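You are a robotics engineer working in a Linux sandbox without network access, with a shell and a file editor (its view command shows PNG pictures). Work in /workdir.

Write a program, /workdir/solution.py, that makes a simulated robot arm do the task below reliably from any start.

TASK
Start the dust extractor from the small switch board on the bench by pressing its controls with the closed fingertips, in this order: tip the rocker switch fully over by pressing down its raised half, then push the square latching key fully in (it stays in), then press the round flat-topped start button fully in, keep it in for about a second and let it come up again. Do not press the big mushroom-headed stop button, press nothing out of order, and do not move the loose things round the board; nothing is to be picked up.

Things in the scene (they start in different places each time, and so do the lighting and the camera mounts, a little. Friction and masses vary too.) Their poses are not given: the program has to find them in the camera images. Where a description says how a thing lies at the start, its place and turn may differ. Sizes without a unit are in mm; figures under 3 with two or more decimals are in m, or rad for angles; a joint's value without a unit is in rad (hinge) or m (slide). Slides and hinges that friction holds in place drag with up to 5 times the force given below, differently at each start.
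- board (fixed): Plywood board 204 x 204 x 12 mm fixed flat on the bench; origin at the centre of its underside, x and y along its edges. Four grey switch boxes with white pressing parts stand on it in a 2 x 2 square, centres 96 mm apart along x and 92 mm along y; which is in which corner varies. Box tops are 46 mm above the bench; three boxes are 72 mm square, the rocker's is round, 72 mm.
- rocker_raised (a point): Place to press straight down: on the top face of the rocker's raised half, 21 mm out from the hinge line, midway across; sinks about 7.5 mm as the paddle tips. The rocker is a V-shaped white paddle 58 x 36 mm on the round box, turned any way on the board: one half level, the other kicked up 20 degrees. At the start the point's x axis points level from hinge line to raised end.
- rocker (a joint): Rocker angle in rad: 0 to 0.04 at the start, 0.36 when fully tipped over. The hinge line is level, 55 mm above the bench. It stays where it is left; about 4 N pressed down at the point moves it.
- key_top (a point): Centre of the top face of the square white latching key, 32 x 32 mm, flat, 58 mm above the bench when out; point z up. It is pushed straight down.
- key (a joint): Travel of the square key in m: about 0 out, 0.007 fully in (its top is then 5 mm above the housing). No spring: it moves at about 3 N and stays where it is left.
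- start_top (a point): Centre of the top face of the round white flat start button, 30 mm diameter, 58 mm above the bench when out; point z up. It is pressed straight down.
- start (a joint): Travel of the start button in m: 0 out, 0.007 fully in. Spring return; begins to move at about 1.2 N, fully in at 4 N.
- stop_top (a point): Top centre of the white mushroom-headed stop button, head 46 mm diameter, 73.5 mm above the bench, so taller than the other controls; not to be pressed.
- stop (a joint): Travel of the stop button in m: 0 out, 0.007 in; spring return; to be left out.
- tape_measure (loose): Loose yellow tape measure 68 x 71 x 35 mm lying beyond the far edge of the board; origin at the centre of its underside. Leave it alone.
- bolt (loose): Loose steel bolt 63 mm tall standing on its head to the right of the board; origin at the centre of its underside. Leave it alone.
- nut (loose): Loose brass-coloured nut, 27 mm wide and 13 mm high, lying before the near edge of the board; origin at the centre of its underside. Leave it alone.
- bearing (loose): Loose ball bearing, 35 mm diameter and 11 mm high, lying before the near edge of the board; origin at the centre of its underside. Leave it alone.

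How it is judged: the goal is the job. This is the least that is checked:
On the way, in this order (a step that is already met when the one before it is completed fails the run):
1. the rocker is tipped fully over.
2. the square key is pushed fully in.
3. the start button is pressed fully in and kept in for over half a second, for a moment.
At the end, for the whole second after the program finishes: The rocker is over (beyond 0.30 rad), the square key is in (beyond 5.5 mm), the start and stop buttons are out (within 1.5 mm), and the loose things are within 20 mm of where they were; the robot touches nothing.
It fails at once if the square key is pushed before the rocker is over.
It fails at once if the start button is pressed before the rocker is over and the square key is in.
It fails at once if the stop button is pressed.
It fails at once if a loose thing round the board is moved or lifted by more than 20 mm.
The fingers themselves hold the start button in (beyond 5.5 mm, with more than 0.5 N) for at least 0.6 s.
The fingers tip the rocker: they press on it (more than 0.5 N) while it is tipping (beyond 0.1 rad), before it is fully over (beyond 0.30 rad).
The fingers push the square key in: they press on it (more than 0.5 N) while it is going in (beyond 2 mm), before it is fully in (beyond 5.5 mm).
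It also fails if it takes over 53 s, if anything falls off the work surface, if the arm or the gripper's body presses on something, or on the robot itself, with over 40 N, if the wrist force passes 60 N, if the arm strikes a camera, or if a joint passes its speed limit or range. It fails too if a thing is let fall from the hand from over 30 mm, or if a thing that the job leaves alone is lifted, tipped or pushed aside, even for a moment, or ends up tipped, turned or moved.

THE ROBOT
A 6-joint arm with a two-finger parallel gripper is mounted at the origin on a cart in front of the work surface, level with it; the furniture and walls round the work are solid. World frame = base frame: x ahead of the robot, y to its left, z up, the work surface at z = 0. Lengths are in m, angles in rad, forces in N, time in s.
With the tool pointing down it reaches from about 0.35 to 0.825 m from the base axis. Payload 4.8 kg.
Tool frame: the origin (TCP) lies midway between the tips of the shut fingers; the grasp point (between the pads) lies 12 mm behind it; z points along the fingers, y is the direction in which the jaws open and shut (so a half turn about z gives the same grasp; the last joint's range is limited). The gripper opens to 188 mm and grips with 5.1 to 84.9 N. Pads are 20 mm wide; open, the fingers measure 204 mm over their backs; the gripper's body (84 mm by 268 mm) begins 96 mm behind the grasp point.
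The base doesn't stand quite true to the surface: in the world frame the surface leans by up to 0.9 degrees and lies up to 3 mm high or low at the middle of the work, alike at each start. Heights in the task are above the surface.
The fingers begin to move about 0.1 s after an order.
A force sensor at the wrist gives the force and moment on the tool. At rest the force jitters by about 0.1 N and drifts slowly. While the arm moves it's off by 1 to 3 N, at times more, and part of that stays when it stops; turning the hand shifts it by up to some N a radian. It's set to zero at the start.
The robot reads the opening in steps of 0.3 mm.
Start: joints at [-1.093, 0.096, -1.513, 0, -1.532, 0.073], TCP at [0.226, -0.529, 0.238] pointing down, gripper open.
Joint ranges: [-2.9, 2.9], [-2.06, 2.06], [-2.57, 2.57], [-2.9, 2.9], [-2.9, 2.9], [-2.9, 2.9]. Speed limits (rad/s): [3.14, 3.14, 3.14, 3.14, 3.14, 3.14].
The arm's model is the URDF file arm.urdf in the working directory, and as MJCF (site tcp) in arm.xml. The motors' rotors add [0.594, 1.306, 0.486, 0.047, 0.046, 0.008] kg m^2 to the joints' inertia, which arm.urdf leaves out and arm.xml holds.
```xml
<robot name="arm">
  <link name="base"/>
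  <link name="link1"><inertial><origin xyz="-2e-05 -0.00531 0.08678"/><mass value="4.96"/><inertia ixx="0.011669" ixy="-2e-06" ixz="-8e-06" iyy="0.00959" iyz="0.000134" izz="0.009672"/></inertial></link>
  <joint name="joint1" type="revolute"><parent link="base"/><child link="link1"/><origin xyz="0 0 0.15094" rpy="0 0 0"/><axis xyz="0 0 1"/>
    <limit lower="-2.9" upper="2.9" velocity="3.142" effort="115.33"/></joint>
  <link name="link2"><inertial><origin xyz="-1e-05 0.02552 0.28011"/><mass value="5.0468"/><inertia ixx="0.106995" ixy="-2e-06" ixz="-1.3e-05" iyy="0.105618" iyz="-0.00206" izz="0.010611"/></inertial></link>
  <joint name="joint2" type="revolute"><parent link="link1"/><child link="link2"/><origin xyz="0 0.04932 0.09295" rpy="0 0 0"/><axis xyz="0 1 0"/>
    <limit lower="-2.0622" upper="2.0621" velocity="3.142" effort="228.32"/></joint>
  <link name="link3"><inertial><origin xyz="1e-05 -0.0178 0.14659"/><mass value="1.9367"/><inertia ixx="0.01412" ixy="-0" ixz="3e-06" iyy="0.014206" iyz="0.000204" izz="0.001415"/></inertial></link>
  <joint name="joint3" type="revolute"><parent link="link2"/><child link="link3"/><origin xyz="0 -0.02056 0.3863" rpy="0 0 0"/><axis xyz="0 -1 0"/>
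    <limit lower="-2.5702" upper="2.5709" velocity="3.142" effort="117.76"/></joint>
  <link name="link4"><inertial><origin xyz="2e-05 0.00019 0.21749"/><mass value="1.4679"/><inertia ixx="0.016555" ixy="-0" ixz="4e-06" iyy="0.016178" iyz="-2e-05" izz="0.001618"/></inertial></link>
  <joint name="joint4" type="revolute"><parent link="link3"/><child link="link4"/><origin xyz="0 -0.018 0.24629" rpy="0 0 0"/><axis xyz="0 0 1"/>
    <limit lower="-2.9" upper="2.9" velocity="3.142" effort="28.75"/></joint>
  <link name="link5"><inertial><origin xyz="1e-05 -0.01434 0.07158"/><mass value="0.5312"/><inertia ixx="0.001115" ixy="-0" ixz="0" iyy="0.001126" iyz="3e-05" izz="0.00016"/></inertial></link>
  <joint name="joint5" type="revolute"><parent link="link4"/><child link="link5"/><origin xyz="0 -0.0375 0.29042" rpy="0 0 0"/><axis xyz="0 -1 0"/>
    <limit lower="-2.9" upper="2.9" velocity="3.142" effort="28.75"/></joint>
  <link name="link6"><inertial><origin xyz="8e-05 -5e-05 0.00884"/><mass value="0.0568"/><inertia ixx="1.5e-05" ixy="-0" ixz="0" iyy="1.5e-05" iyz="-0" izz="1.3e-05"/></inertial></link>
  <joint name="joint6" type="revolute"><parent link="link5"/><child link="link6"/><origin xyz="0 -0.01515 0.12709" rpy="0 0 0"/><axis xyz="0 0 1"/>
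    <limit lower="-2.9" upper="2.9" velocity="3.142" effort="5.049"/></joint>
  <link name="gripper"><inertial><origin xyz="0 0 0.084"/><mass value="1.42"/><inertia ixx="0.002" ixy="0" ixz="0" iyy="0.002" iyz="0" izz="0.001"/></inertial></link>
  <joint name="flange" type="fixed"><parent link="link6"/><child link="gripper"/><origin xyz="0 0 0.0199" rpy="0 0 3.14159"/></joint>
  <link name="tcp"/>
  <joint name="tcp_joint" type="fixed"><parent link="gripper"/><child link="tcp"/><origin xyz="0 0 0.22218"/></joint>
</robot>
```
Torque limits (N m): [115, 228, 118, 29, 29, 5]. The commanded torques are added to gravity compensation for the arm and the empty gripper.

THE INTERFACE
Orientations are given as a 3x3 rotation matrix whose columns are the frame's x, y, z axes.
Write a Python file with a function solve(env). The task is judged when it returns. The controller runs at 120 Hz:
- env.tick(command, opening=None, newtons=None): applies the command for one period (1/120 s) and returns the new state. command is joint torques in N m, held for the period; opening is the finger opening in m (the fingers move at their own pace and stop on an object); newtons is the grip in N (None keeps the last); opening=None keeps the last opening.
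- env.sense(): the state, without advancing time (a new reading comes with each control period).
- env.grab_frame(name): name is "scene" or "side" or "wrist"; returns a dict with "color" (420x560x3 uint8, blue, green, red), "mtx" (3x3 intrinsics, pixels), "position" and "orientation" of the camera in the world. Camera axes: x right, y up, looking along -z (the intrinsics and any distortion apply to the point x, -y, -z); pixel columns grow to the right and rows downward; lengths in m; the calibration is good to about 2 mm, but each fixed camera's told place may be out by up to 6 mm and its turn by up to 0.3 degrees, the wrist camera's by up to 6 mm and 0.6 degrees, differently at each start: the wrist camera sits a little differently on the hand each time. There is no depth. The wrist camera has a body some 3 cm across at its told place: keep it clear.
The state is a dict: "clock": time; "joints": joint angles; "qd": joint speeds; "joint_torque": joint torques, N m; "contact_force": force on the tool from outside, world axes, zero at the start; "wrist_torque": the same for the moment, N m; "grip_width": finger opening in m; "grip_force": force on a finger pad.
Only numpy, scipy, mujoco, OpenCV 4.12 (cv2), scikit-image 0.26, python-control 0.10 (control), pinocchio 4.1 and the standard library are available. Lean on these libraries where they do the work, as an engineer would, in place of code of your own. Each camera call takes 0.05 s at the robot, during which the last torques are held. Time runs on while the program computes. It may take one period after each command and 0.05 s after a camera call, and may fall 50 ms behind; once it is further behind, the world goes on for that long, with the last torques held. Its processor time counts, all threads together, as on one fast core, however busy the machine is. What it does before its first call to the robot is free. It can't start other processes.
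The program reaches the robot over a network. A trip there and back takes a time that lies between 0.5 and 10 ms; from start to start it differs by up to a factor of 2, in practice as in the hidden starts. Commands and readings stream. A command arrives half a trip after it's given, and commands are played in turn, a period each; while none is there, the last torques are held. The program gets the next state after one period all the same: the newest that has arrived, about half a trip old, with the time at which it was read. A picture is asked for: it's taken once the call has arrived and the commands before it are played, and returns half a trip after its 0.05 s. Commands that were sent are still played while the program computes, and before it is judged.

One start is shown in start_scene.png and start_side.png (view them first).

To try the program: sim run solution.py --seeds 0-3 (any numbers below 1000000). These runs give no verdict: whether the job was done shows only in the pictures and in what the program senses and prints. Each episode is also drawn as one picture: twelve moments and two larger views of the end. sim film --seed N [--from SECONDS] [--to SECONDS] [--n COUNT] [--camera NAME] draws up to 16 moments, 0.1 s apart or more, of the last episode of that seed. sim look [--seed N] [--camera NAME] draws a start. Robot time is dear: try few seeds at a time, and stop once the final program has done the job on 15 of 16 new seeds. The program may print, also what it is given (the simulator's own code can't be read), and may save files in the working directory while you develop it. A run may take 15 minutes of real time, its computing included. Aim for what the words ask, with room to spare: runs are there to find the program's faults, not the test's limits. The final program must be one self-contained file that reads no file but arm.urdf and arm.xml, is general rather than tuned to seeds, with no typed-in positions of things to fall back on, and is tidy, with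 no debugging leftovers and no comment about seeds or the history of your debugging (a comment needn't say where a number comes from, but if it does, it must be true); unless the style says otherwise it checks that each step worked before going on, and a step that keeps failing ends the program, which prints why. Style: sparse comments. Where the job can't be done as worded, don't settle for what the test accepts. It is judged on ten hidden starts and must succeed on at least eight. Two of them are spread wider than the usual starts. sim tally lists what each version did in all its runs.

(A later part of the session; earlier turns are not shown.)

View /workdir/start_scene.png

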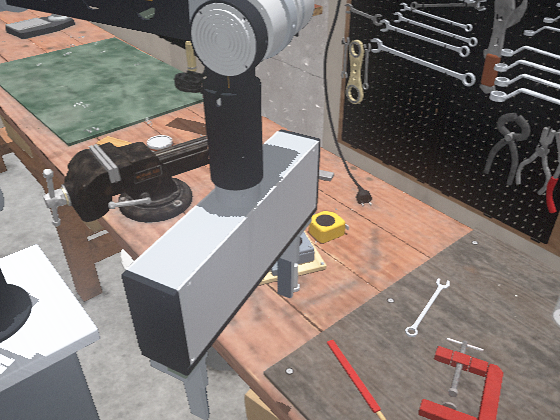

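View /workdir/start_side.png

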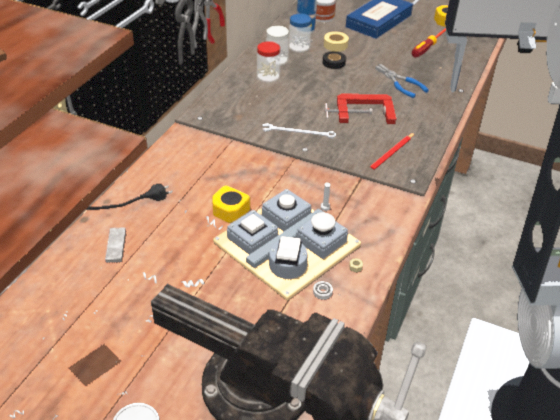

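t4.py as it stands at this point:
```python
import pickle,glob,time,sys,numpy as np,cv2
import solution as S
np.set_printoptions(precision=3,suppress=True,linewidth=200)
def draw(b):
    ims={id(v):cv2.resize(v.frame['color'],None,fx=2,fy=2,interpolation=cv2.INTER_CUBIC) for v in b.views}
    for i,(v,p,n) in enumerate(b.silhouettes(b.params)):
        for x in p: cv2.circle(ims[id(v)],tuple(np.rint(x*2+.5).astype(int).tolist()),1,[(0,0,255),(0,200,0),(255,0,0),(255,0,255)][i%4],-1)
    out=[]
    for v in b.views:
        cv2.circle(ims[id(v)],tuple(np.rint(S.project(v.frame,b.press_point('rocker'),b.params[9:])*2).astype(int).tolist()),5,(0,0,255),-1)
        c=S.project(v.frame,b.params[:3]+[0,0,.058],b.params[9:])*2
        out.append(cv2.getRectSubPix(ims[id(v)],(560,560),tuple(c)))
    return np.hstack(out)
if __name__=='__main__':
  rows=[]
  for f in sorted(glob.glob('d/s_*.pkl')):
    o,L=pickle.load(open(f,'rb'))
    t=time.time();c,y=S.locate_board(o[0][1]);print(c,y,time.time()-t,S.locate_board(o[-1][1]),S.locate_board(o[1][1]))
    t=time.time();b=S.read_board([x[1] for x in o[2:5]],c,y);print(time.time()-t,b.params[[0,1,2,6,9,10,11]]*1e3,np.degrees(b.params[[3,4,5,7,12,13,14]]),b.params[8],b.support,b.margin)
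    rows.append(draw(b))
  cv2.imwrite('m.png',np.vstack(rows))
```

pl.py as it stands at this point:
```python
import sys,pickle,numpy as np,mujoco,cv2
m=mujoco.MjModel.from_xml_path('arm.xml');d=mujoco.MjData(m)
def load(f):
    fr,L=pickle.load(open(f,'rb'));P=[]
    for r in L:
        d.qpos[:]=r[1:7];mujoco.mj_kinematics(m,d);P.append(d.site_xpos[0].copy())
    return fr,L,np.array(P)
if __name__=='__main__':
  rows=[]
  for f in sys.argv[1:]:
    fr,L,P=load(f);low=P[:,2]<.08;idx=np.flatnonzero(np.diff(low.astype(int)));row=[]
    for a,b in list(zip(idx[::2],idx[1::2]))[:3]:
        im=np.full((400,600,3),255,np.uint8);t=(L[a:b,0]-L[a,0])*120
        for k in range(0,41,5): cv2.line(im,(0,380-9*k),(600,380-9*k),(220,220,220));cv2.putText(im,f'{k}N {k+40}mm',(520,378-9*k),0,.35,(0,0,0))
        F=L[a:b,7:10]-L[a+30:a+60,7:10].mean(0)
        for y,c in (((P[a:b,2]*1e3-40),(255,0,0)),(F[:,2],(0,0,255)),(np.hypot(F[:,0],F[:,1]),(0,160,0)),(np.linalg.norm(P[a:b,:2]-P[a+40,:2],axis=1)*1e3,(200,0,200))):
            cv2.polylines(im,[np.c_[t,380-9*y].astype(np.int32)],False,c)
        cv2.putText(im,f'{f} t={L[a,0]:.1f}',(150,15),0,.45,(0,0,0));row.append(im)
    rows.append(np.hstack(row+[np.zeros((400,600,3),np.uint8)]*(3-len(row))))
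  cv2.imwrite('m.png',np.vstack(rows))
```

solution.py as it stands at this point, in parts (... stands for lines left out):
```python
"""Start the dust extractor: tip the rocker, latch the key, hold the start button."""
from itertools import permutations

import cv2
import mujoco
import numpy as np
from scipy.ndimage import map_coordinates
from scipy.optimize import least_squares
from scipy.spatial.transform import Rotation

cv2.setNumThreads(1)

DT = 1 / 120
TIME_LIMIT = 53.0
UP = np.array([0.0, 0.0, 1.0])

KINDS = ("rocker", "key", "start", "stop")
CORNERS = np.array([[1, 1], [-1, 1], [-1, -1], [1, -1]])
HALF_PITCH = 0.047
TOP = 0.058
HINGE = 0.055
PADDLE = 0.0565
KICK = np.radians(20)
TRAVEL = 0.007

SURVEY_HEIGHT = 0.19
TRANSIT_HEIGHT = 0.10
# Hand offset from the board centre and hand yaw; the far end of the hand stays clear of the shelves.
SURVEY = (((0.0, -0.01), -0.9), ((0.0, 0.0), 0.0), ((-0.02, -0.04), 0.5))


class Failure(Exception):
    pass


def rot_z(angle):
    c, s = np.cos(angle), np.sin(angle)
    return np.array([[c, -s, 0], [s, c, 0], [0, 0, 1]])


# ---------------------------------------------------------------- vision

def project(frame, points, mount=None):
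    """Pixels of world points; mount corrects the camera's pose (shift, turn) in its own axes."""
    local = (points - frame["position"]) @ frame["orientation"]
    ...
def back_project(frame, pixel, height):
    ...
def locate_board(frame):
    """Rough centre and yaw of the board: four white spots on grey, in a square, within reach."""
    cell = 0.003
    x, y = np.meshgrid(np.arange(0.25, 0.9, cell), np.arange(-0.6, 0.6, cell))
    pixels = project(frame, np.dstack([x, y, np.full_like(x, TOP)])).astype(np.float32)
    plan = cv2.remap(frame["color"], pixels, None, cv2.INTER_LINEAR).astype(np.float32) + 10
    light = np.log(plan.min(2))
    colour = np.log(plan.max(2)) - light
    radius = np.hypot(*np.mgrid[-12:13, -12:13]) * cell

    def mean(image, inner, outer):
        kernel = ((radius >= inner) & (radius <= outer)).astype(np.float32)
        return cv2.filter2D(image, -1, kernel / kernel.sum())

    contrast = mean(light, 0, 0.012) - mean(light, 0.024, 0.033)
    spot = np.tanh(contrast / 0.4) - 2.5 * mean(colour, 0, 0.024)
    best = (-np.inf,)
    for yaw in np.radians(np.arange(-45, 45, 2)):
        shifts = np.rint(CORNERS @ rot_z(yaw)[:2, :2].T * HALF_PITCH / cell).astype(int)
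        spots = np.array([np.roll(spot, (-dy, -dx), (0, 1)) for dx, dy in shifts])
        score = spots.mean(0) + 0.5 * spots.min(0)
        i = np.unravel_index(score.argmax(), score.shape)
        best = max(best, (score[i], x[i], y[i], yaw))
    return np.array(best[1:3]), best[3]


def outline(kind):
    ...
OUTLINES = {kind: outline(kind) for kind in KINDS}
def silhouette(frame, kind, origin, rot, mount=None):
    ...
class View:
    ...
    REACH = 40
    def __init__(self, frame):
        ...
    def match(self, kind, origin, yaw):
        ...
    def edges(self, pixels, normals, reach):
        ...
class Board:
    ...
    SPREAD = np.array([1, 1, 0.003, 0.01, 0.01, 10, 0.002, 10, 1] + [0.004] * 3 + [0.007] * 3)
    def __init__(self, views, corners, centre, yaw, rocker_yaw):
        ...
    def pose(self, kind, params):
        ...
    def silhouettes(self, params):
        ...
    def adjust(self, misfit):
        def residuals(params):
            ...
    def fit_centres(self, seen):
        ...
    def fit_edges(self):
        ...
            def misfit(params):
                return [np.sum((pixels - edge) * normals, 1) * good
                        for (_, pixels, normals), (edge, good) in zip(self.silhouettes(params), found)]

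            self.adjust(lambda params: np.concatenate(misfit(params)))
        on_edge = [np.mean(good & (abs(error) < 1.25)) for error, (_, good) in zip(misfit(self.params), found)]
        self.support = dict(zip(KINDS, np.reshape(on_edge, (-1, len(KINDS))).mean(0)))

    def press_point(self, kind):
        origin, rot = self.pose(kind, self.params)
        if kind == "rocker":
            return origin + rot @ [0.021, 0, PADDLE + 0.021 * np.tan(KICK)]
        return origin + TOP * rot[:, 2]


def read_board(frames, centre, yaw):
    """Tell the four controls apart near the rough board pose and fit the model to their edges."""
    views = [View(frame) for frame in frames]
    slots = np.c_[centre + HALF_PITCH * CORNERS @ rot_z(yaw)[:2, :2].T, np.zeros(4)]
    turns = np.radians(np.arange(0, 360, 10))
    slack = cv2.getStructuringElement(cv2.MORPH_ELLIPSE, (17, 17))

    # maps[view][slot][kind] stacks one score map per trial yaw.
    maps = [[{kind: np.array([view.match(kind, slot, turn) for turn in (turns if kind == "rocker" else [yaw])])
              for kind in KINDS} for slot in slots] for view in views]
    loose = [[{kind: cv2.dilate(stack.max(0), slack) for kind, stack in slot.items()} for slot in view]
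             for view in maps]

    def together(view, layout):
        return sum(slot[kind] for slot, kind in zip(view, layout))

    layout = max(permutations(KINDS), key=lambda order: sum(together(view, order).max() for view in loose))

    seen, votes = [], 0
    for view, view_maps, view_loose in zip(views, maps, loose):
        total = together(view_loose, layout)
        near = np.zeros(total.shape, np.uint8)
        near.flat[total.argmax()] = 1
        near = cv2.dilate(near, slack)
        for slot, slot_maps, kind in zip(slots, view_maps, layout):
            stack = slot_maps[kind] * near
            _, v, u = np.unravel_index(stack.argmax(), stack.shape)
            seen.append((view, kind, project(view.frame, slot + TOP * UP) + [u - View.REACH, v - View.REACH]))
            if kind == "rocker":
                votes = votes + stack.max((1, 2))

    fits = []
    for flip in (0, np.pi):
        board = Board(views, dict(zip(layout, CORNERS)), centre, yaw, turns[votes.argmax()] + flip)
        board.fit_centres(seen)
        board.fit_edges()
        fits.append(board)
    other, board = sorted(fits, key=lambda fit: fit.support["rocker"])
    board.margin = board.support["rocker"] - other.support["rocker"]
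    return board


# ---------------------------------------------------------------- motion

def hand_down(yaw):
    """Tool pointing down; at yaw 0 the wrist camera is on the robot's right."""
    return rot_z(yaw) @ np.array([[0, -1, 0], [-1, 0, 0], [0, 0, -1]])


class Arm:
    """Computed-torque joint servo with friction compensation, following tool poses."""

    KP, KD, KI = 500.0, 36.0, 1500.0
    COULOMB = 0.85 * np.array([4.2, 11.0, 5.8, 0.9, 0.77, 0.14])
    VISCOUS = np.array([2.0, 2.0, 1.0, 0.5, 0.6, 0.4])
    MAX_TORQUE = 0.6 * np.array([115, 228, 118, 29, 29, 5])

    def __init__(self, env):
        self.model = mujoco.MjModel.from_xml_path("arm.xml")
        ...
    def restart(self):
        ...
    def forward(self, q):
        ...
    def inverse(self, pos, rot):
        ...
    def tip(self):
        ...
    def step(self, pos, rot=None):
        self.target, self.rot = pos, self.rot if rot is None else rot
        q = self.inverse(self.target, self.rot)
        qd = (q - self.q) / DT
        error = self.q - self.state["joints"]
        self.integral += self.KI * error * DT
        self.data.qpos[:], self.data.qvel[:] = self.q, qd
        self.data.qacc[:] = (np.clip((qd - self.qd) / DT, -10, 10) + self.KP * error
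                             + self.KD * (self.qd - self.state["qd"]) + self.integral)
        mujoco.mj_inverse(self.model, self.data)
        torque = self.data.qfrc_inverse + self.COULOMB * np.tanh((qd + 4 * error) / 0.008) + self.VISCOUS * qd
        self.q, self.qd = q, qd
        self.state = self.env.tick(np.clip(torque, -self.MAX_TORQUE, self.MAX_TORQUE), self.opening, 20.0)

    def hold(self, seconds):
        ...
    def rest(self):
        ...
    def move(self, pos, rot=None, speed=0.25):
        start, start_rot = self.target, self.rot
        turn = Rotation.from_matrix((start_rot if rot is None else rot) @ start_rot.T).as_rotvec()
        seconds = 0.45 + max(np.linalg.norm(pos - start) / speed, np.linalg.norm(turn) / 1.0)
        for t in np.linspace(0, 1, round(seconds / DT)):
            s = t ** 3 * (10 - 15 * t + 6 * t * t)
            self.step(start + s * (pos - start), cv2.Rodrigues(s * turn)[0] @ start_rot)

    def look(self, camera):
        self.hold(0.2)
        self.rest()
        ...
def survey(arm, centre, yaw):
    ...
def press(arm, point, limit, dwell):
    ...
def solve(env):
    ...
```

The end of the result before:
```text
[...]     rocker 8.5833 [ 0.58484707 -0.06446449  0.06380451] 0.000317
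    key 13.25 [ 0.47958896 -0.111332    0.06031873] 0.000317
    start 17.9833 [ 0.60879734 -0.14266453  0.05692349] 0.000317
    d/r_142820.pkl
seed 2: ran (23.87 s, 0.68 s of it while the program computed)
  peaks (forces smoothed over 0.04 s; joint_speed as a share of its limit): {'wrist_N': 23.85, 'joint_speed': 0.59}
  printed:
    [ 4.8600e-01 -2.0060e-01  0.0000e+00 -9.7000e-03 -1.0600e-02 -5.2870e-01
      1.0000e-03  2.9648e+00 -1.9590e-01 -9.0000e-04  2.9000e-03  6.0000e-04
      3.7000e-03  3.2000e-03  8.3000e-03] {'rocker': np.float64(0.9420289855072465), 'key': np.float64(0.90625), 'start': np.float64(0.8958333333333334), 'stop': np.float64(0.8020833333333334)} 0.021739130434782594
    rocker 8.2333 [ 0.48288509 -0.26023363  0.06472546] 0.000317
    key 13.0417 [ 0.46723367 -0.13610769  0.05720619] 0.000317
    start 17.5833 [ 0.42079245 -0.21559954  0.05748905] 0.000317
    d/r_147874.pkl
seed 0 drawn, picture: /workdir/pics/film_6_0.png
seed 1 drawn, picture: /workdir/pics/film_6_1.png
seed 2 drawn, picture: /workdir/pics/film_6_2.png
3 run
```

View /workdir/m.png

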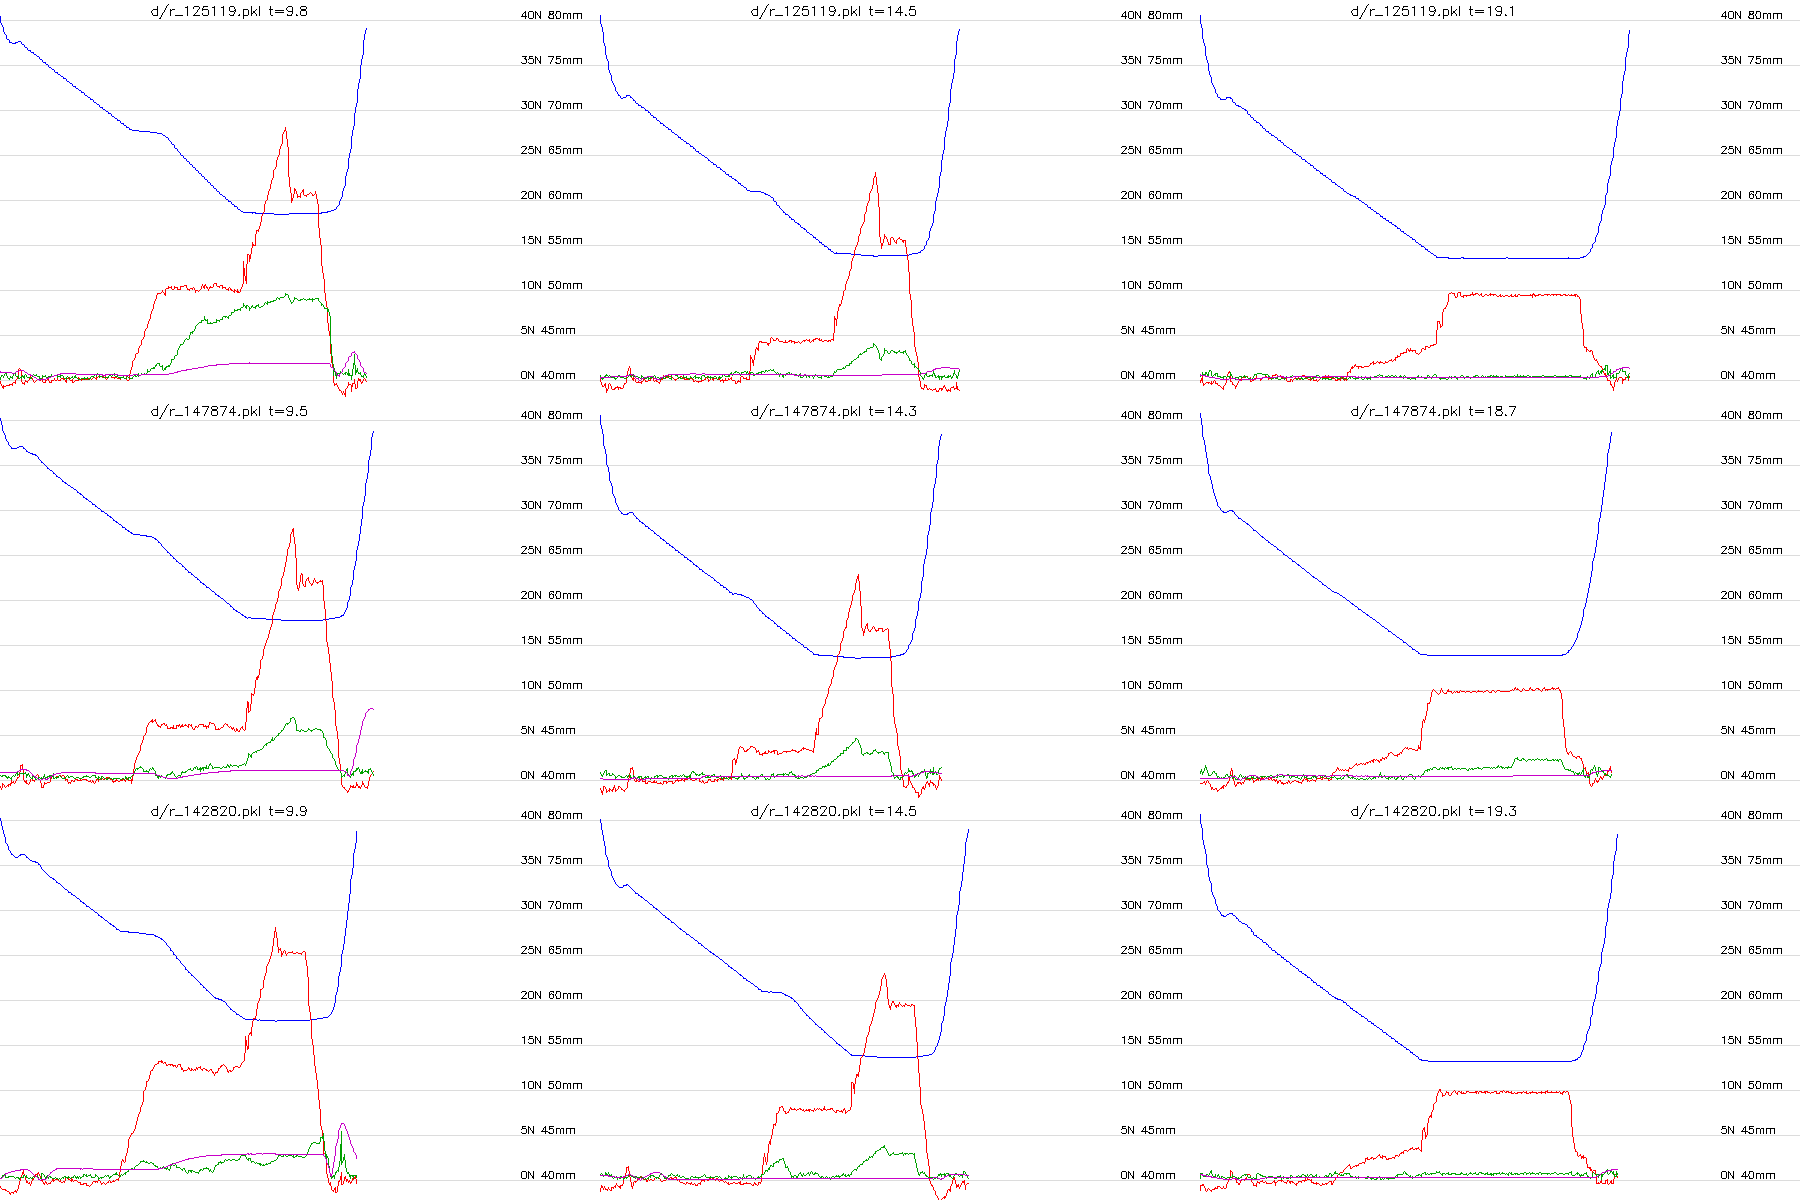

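```bash
cd /workdir; cat > t7.py <<'E'
import pickle,glob,sys,numpy as np,cv2
import solution as S
from t4 import draw
rows=[]
for f in sys.argv[1:]:
    fr,L=pickle.load(open(f,'rb'));c,y=S.locate_board(fr[0][1])
    b=S.read_board([x[1] for x in fr[1:4]],c,y);print(f,b.params[[0,1,2,6,9,10,11]]*1e3,np.degrees(b.params[[3,4,5,7,12,13,14]]),np.array(list(b.support.values())),round(b.margin,2))
    rows.append(draw(b))
cv2.imwrite('m.png',np.vstack(rows))
E
python3 t7.py d/r_147874.pkl d/r_142820.pkl
```

View /workdir/m.png

View /workdir/pics/film_6_1.png

```text
d/r_147874.pkl [ 486.042 -200.612    0.028    0.968   -0.869    2.903    0.574] [ -0.558  -0.607 -30.293 169.87    0.213   0.184   0.477] [0.942 0.906 0.896 0.802] 0.02
d/r_142820.pkl [ 542.69  -126.913    0.641    1.417    3.766    2.172   -0.631] [  0.084   1.485  29.646 357.208   0.109  -0.058  -0.419] [0.833 0.979 0.865 0.979] 0.22
```

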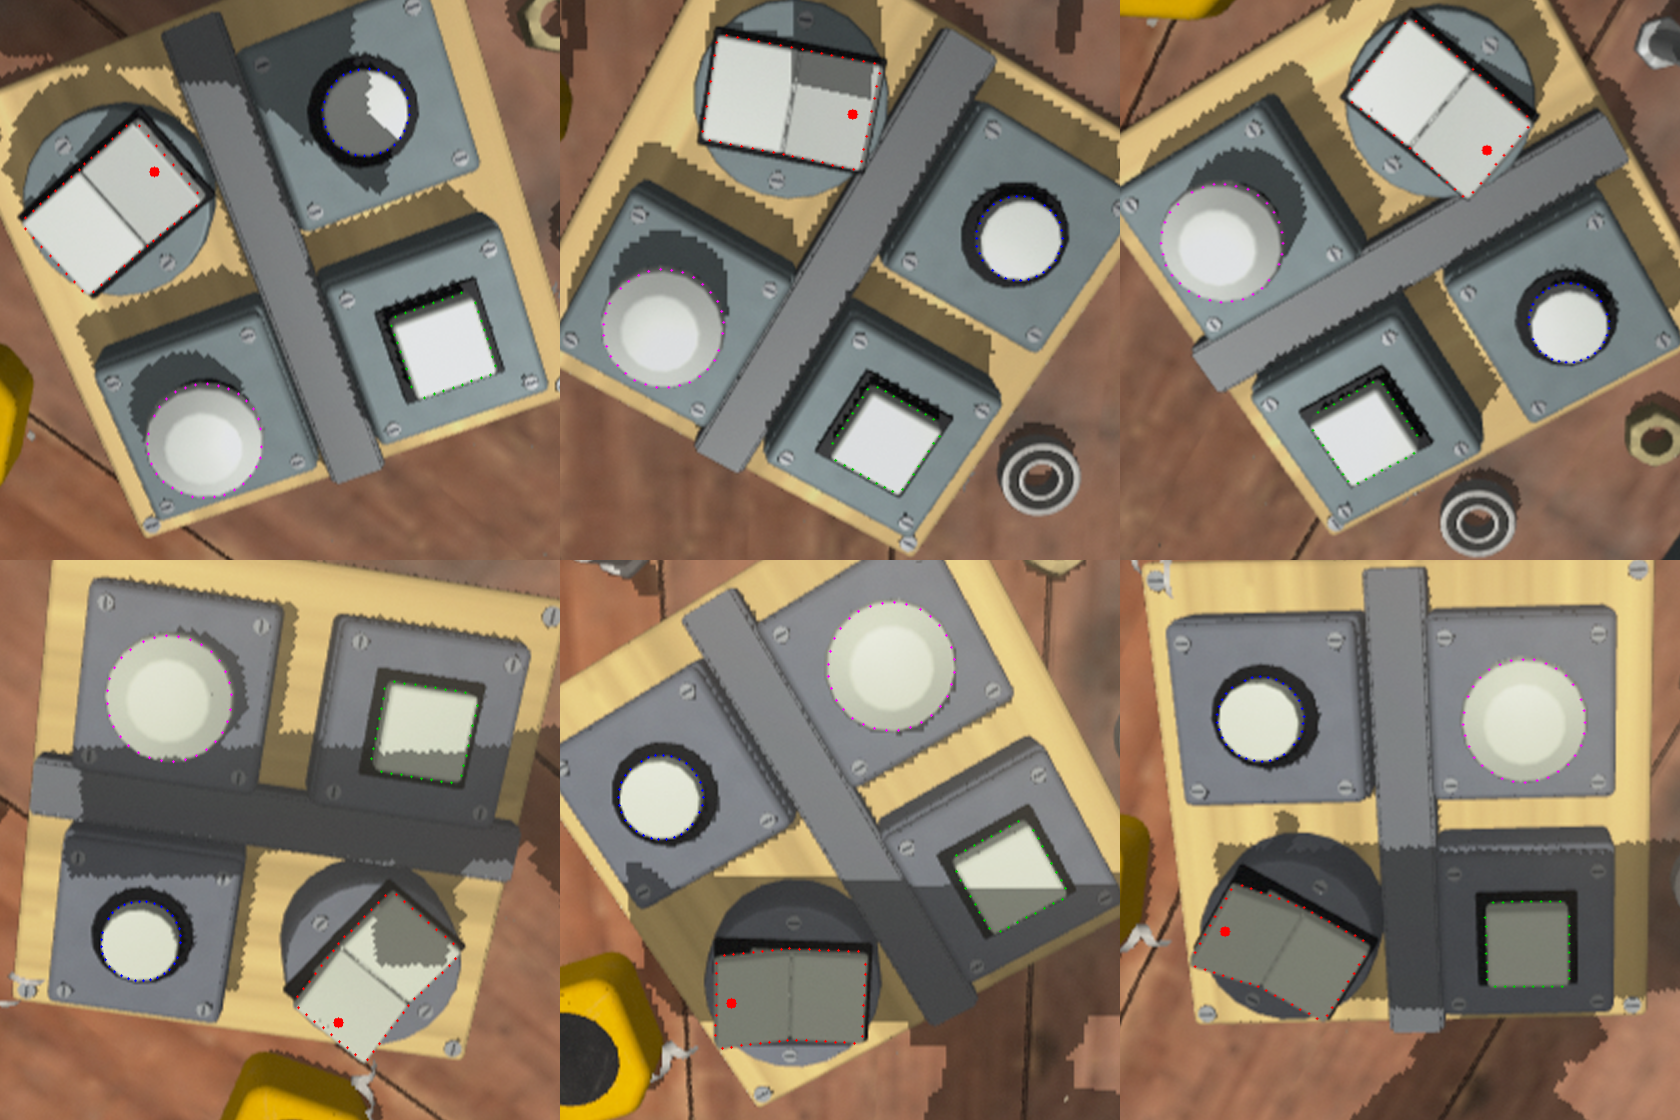

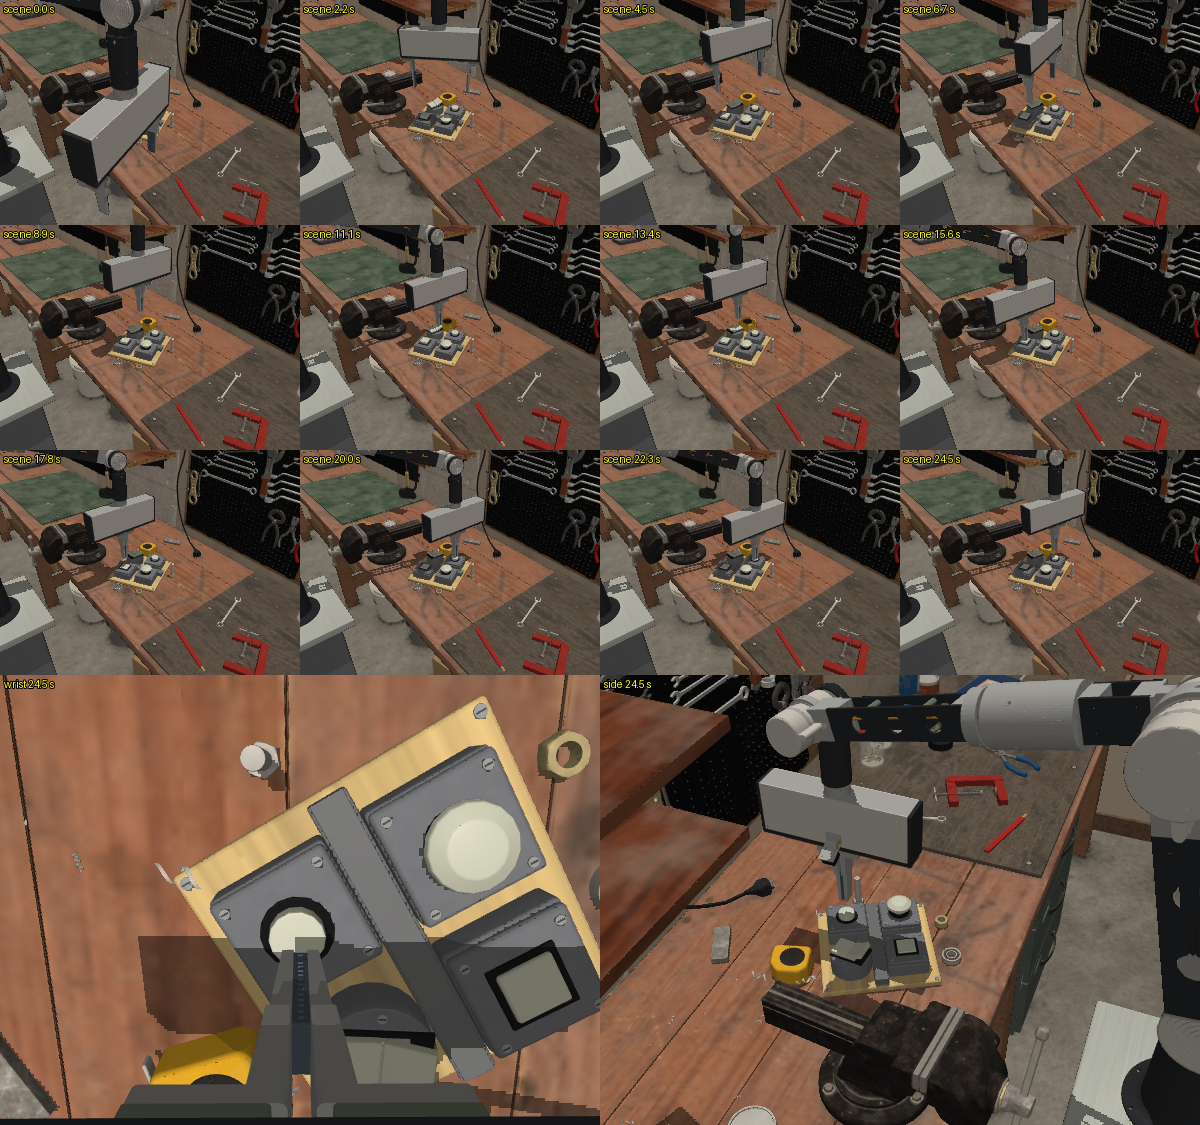

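```bash
cd /workdir; python3 - <<'E'
s=open('vis.txt').read()
a=s.index('DT = 1 / 120');b=s.index('class Failure')
s=s[:a]+'''DT = 1 / 120
UP = np.array([0.0, 0.0, 1.0])

KINDS = ("rocker", "key", "start", "stop")
CORNERS = np.array([[1, 1], [-1, 1], [-1, -1], [1, -1]])
HALF_PITCH = 0.047
TOP = 0.058
HINGE = 0.055
PADDLE = 0.056
KICK = np.radians(20)

# Hand yaw and tilt for each wrist picture; the hand's far end stays clear of the shelves.
SURVEY = ((-0.9, 0.15), (0.5, 0.35), (0.0, 0.0))
SURVEY_RANGE = 0.135
TRANSIT_HEIGHT = 0.105

CLEARANCE = 0.014
OVERRUN = 0.018
CREEP = 0.010
TOUCH_FORCE = 1.0
SEATING_FORCE = 10.0
MIN_STROKE = {"rocker": 0.007, "key": 0.006, "start": 0.005}
MAX_FORCE = {"rocker": 32.0, "key": 26.0, "start": 9.0}
DWELL = {"rocker": 0.1, "key": 0.1, "start": 0.85}


'''+s[b:]
s=s.replace('''    """Rough centre and yaw of the board: four white spots on grey, in a square, within reach."""''','''    """Score, rough centre and yaw of the board: four white spots on grey, in a square, within reach."""''')
s=s.replace('np.arange(0.25, 0.9, cell), np.arange(-0.6, 0.6, cell)','np.arange(0.25, 0.85, cell), np.arange(-0.55, 0.55, cell)')
s=s.replace('return np.array(best[1:3]), best[3]','return best[0], np.array(best[1:3]), best[3]')
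s=s.replace('(17, 17)','(25, 25)')
s=s.replace('''    def press_point(self, kind):
        origin, rot = self.pose(kind, self.params)
        if kind == "rocker":
            return origin + rot @ [0.021, 0, PADDLE + 0.021 * np.tan(KICK)]
        return origin + TOP * rot[:, 2]
''','''    def top(self, kind):
        origin, rot = self.pose(kind, self.params)
        return origin + TOP * rot[:, 2]

    def rocker_halves(self):
        """Press point and outward direction of each half, the one that looks raised first."""
        origin, rot = self.pose("rocker", self.params)
        return [(origin + rot @ [side * 0.021, 0, PADDLE + 0.021 * np.tan(KICK)], side * rot[:, 0])
                for side in (1, -1)]
''')
s=s.replace('''    other, board = sorted(fits, key=lambda fit: fit.support["rocker"])
    board.margin = board.support["rocker"] - other.support["rocker"]
    return board
''','''    return max(fits, key=lambda fit: sum(fit.support.values()) + fit.support["rocker"])
''')
m=open('mot.txt').read()
m=m.replace('''def hand_down(yaw):
    """Tool pointing down; at yaw 0 the wrist camera is on the robot's right."""
    return rot_z(yaw) @ np.array([[0, -1, 0], [-1, 0, 0], [0, 0, -1]])
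''','''def hand_down(yaw=0.0, tilt=0.0):
    """Tool pointing down. At yaw 0 the wrist camera is on the robot's right; tilt leans the hand that way."""
    return Rotation.from_euler("xz", [tilt, yaw]).as_matrix() @ [[0, -1, 0], [-1, 0, 0], [0, 0, -1]]
''')
m=m.replace('''    MAX_TORQUE = 0.6 * np.array([115, 228, 118, 29, 29, 5])
''','''    MAX_TORQUE = 0.6 * np.array([115, 228, 118, 29, 29, 5])
    GRIP = 20.0
    BUMP_FORCE = 20.0
''')
m=m.replace('''        self.state = self.env.tick(np.clip(torque, -self.MAX_TORQUE, self.MAX_TORQUE), self.opening, 20.0)
''','''        torque = np.clip(torque, -self.MAX_TORQUE, self.MAX_TORQUE)
        self.state = self.env.tick(torque, opening=self.opening, newtons=self.GRIP)

    def creep(self, speed):
        """One period of vertical motion; returns the tip's height and the upward force."""
        self.step(self.target + speed * DT * UP)
        return self.tip[2], self.state["contact_force"][2]

    def halt(self):
        """Stop advancing at the present height, so that the contact force stops growing."""
        self.target = np.r_[self.target[:2], self.tip[2]]
        self.q, self.qd = self.inverse(self.target, self.rot), np.zeros(6)
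''')
m=m.replace('''cv2.Rodrigues(s * turn)[0] @ start_rot)
''','''cv2.Rodrigues(s * turn)[0] @ start_rot)
            if np.linalg.norm(self.state["contact_force"]) > self.BUMP_FORCE:
                self.rest()
                raise Failure("the hand met something on its way")
''')
j='''

# ---------------------------------------------------------------- the job

def find_controls(arm):
    sightings = [arm.look("side")]
    for _ in range(2):
        _, centre, yaw = max(map(locate_board, sightings), key=lambda found: found[0])
        frames = []
        for angles in SURVEY:
            rot = hand_down(*angles)
            arm.move(np.r_[centre, TOP] - SURVEY_RANGE * rot[:, 2], rot)
            frames.append(arm.look("wrist"))
        board = read_board(frames, centre, yaw)
        if min(board.support.values()) > 0.55:
            return board
        sightings = [arm.look("scene"), frames[-1]]
    raise Failure("the four controls could not be made out in the pictures")


def close_fingers(arm):
    arm.opening = 0.0
    for _ in range(30):
        arm.hold(0.1)
        if arm.state["grip_width"] < 0.002:
            return
    raise Failure("the fingers did not close")


def push(arm, kind, floor):
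    """Creep down until the control meets its stop; returns the height of first touch and the unloaded reading."""
    tare = np.mean([arm.creep(-CREEP)[1] for _ in range(48)][12:])
    recent, drag, touch = deque(maxlen=4), [], arm.tip[2]
    while arm.tip[2] > floor and arm.target[2] > floor - OVERRUN:
        height, reading = arm.creep(-CREEP)
        recent.append(reading - tare)
        force, limit = np.mean(recent), MAX_FORCE[kind]
        if force < TOUCH_FORCE and touch - height < 0.002:
            touch, drag = height, []
        elif touch - height < MIN_STROKE[kind]:
            drag.append(force)
        else:
            limit = min(limit, max(drag) + SEATING_FORCE)
        if force > limit:
            return touch, tare
    return None, tare


def release(arm):
    """Rise off the control; returns whether it pushed after the fingertips."""
    bottom = arm.tip[2]
    arm.restart()
    height, force = np.transpose([arm.creep(2 * CREEP) for _ in range(100)])
    near, clear = abs(height - bottom - 0.003) < 0.0015, height - bottom > 0.009
    return near.any() and clear.any() and force[near].mean() - force[clear].mean() > TOUCH_FORCE


def press(arm, kind, point, rot):
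    """Press straight down at the point and lift off again."""
    above = np.r_[point[:2], TRANSIT_HEIGHT]
    arm.move(above, rot)
    arm.move(point + CLEARANCE * UP)
    touch, tare = push(arm, kind, point[2] - OVERRUN)
    arm.halt()
    held = [arm.creep(0.0) for _ in range(round(DWELL[kind] / DT))]
    bottom, force = np.max(held, 0)[0], np.percentile(held, 5, 0)[1] - tare
    sprang_back = release(arm)
    arm.move(above)
    if touch is None:
        raise Failure(f"the fingertips met no stop where the {kind} control should be")
    return Press(touch, bottom, force, sprang_back)


def tip_rocker(arm, board):
    for point, outward in board.rocker_halves():
        # Leaning a little keeps the fingertips' outer edge on the paddle, for leverage right to the stop.
        rot = cv2.Rodrigues(0.04 * np.cross(UP, outward))[0] @ hand_down()
        first = press(arm, "rocker", point, rot)
        stroke = first.touch - first.bottom
        if 0.003 < stroke < MIN_STROKE["rocker"]:
            stroke = first.touch - press(arm, "rocker", point, rot).bottom
        if stroke >= MIN_STROKE["rocker"]:
            return
        if stroke > 0.003:
            raise Failure("the rocker stuck part of the way over")
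    raise Failure("neither half of the rocker gave way")


def latch_key(arm, board):
    top = -np.inf
    for _ in range(2):
        result = press(arm, "key", board.top("key"), hand_down())
        top = max(top, result.touch)
        if top - result.bottom >= MIN_STROKE["key"] and not result.sprang_back:
            return
    raise Failure("the key did not go fully in and stay there")


def hold_start(arm, board):
    for _ in range(2):
        result = press(arm, "start", board.top("start"), hand_down())
        if result.touch - result.bottom >= MIN_STROKE["start"] and result.force > 4.5:
            if not result.sprang_back:
                raise Failure("the start button was not felt to come up again")
            return
    raise Failure("the start button could not be held fully in")


def solve(env):
    arm = Arm(env)
    try:
        board = find_controls(arm)
        close_fingers(arm)
        tip_rocker(arm, board)
        latch_key(arm, board)
        hold_start(arm, board)
        print("Done: rocker over, key in, start button held and released.")
    except Failure as failure:
        print(f"Stopped: {failure}.")
    arm.hold(0.2)
    arm.rest()
'''
s=s.replace('from itertools','from collections import deque, namedtuple\nfrom itertools')
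s=s.replace('''class Failure''','''Press = namedtuple("Press", "touch bottom force sprang_back")


class Failure''').replace('''"start": 0.85}


Press''','''"start": 0.85}

Press''')
open('solution.py','w').write(s+m+j)
E
cat >> wrap.txt <<'E'

_press=press
def press(arm,kind,point,rot):
    r=_press(arm,kind,point,rot)
    print('%s at %s touch %.1f stroke %.1f force %.1f back %s'%(kind,(point*1e3).round(),r.touch*1e3,(r.touch-r.bottom)*1e3,r.force,r.sprang_back)); return r
_fe=Board.fit_edges
def fe(s):
    _fe(s); print('fit',np.array(list(s.support.values())).round(2),'lean',np.degrees(s.params[3:5]).round(1),'mount',(s.params[9:12]*1e3).round(1))
Board.fit_edges=fe
E
rm d/r_*; cat solution.py wrap.txt > dev.py; sim run dev.py --seeds 1-4; python3 pl.py $(ls -tr d/r_*)
```

View /workdir/m.png

```text
seed 1: ran (26.16 s, 0.77 s of it while the program computed)
  peaks (forces smoothed over 0.04 s; joint_speed as a share of its limit): {'wrist_N': 20.27, 'joint_speed': 0.53}
  printed:
    fit [0.78 0.96 0.96 0.95] lean [0.2 0.6] mount [ 3.8  0.8 -0. ]
    fit [0.56 0.93 0.97 0.93] lean [-0.6 -0.5] mount [ 4.1  0.2 -0.3]
    rocker at [584. -64.  64.] touch 67.9 stroke 10.0 force 23.1 back False
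    key at [ 479. -112.   60.] touch 60.9 stroke 7.3 force 19.1 back False
    start at [ 608. -142.   58.] touch 60.1 stroke 7.0 force 9.6 back True
    Done: rocker over, key in, start button held and released.
    d/r_142820.pkl
seed 2: ran (25.39 s, 0.76 s of it while the program computed)
  peaks (forces smoothed over 0.04 s; joint_speed as a share of its limit): {'wrist_N': 14.68, 'joint_speed': 0.56}
  printed:
    fit [0.88 0.95 0.95 0.81] lean [-0.3  0.1] mount [-1.   0.6  1.6]
    fit [0.7  0.95 0.95 0.89] lean [-0.   1.1] mount [-2.1  3.9  0.3]
    rocker at [ 483. -260.   64.] touch 67.4 stroke 9.5 force 16.8 back False
    key at [ 468. -136.   58.] touch 60.7 stroke 7.0 force 14.1 back False
    start at [ 421. -215.   58.] touch 60.9 stroke 7.0 force 10.0 back True
    Done: rocker over, key in, start button held and released.
    d/r_147874.pkl
seed 3: ran (25.74 s, 0.66 s of it while the program computed)
  peaks (forces smoothed over 0.04 s; joint_speed as a share of its limit): {'wrist_N': 20.31, 'joint_speed': 0.52}
  printed:
    fit [0.76 0.99 0.74 0.95] lean [ 1.  -0.1] mount [-1.2 -1.3 -1.6]
    fit [0.54 1.   0.78 0.86] lean [-0.1  0.2] mount [ 0.7  1.7 -3.7]
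    rocker at [514. -94.  64.] touch 67.7 stroke 9.5 force 14.4 back False
    key at [623. -84.  58.] touch 60.2 stroke 7.2 force 22.8 back False
    start at [ 520. -168.   57.] touch 60.5 stroke 7.0 force 9.8 back True
    Done: rocker over, key in, start button held and released.
    d/r_124810.pkl
seed 4: ran (25.42 s, 0.84 s of it while the program computed)
  peaks (forces smoothed over 0.04 s; joint_speed as a share of its limit): {'wrist_N': 22.17, 'joint_speed': 0.58}
  printed:
    fit [0.72 0.75 0.86 0.92] lean [0.6 0.2] mount [-2.3 -2.1  2.7]
    fit [0.54 0.75 0.89 0.91] lean [0.2 0.5] mount [-1.3 -4.6  2.7]
    rocker at [ 529. -324.   63.] touch 67.4 stroke 10.0 force 24.3 back False
    key at [ 547. -213.   59.] touch 60.3 stroke 7.2 force 20.3 back False
    start at [ 451. -207.   59.] touch 60.7 stroke 7.0 force 9.6 back True
    Done: rocker over, key in, start button held and released.
    d/r_131841.pkl
seed 1 drawn, picture: /workdir/pics/film_10_1.png
seed 2 drawn, picture: /workdir/pics/film_10_2.png
seed 3 drawn, picture: /workdir/pics/film_10_3.png
seed 4 drawn, picture: /workdir/pics/film_10_4.png
4 run
```

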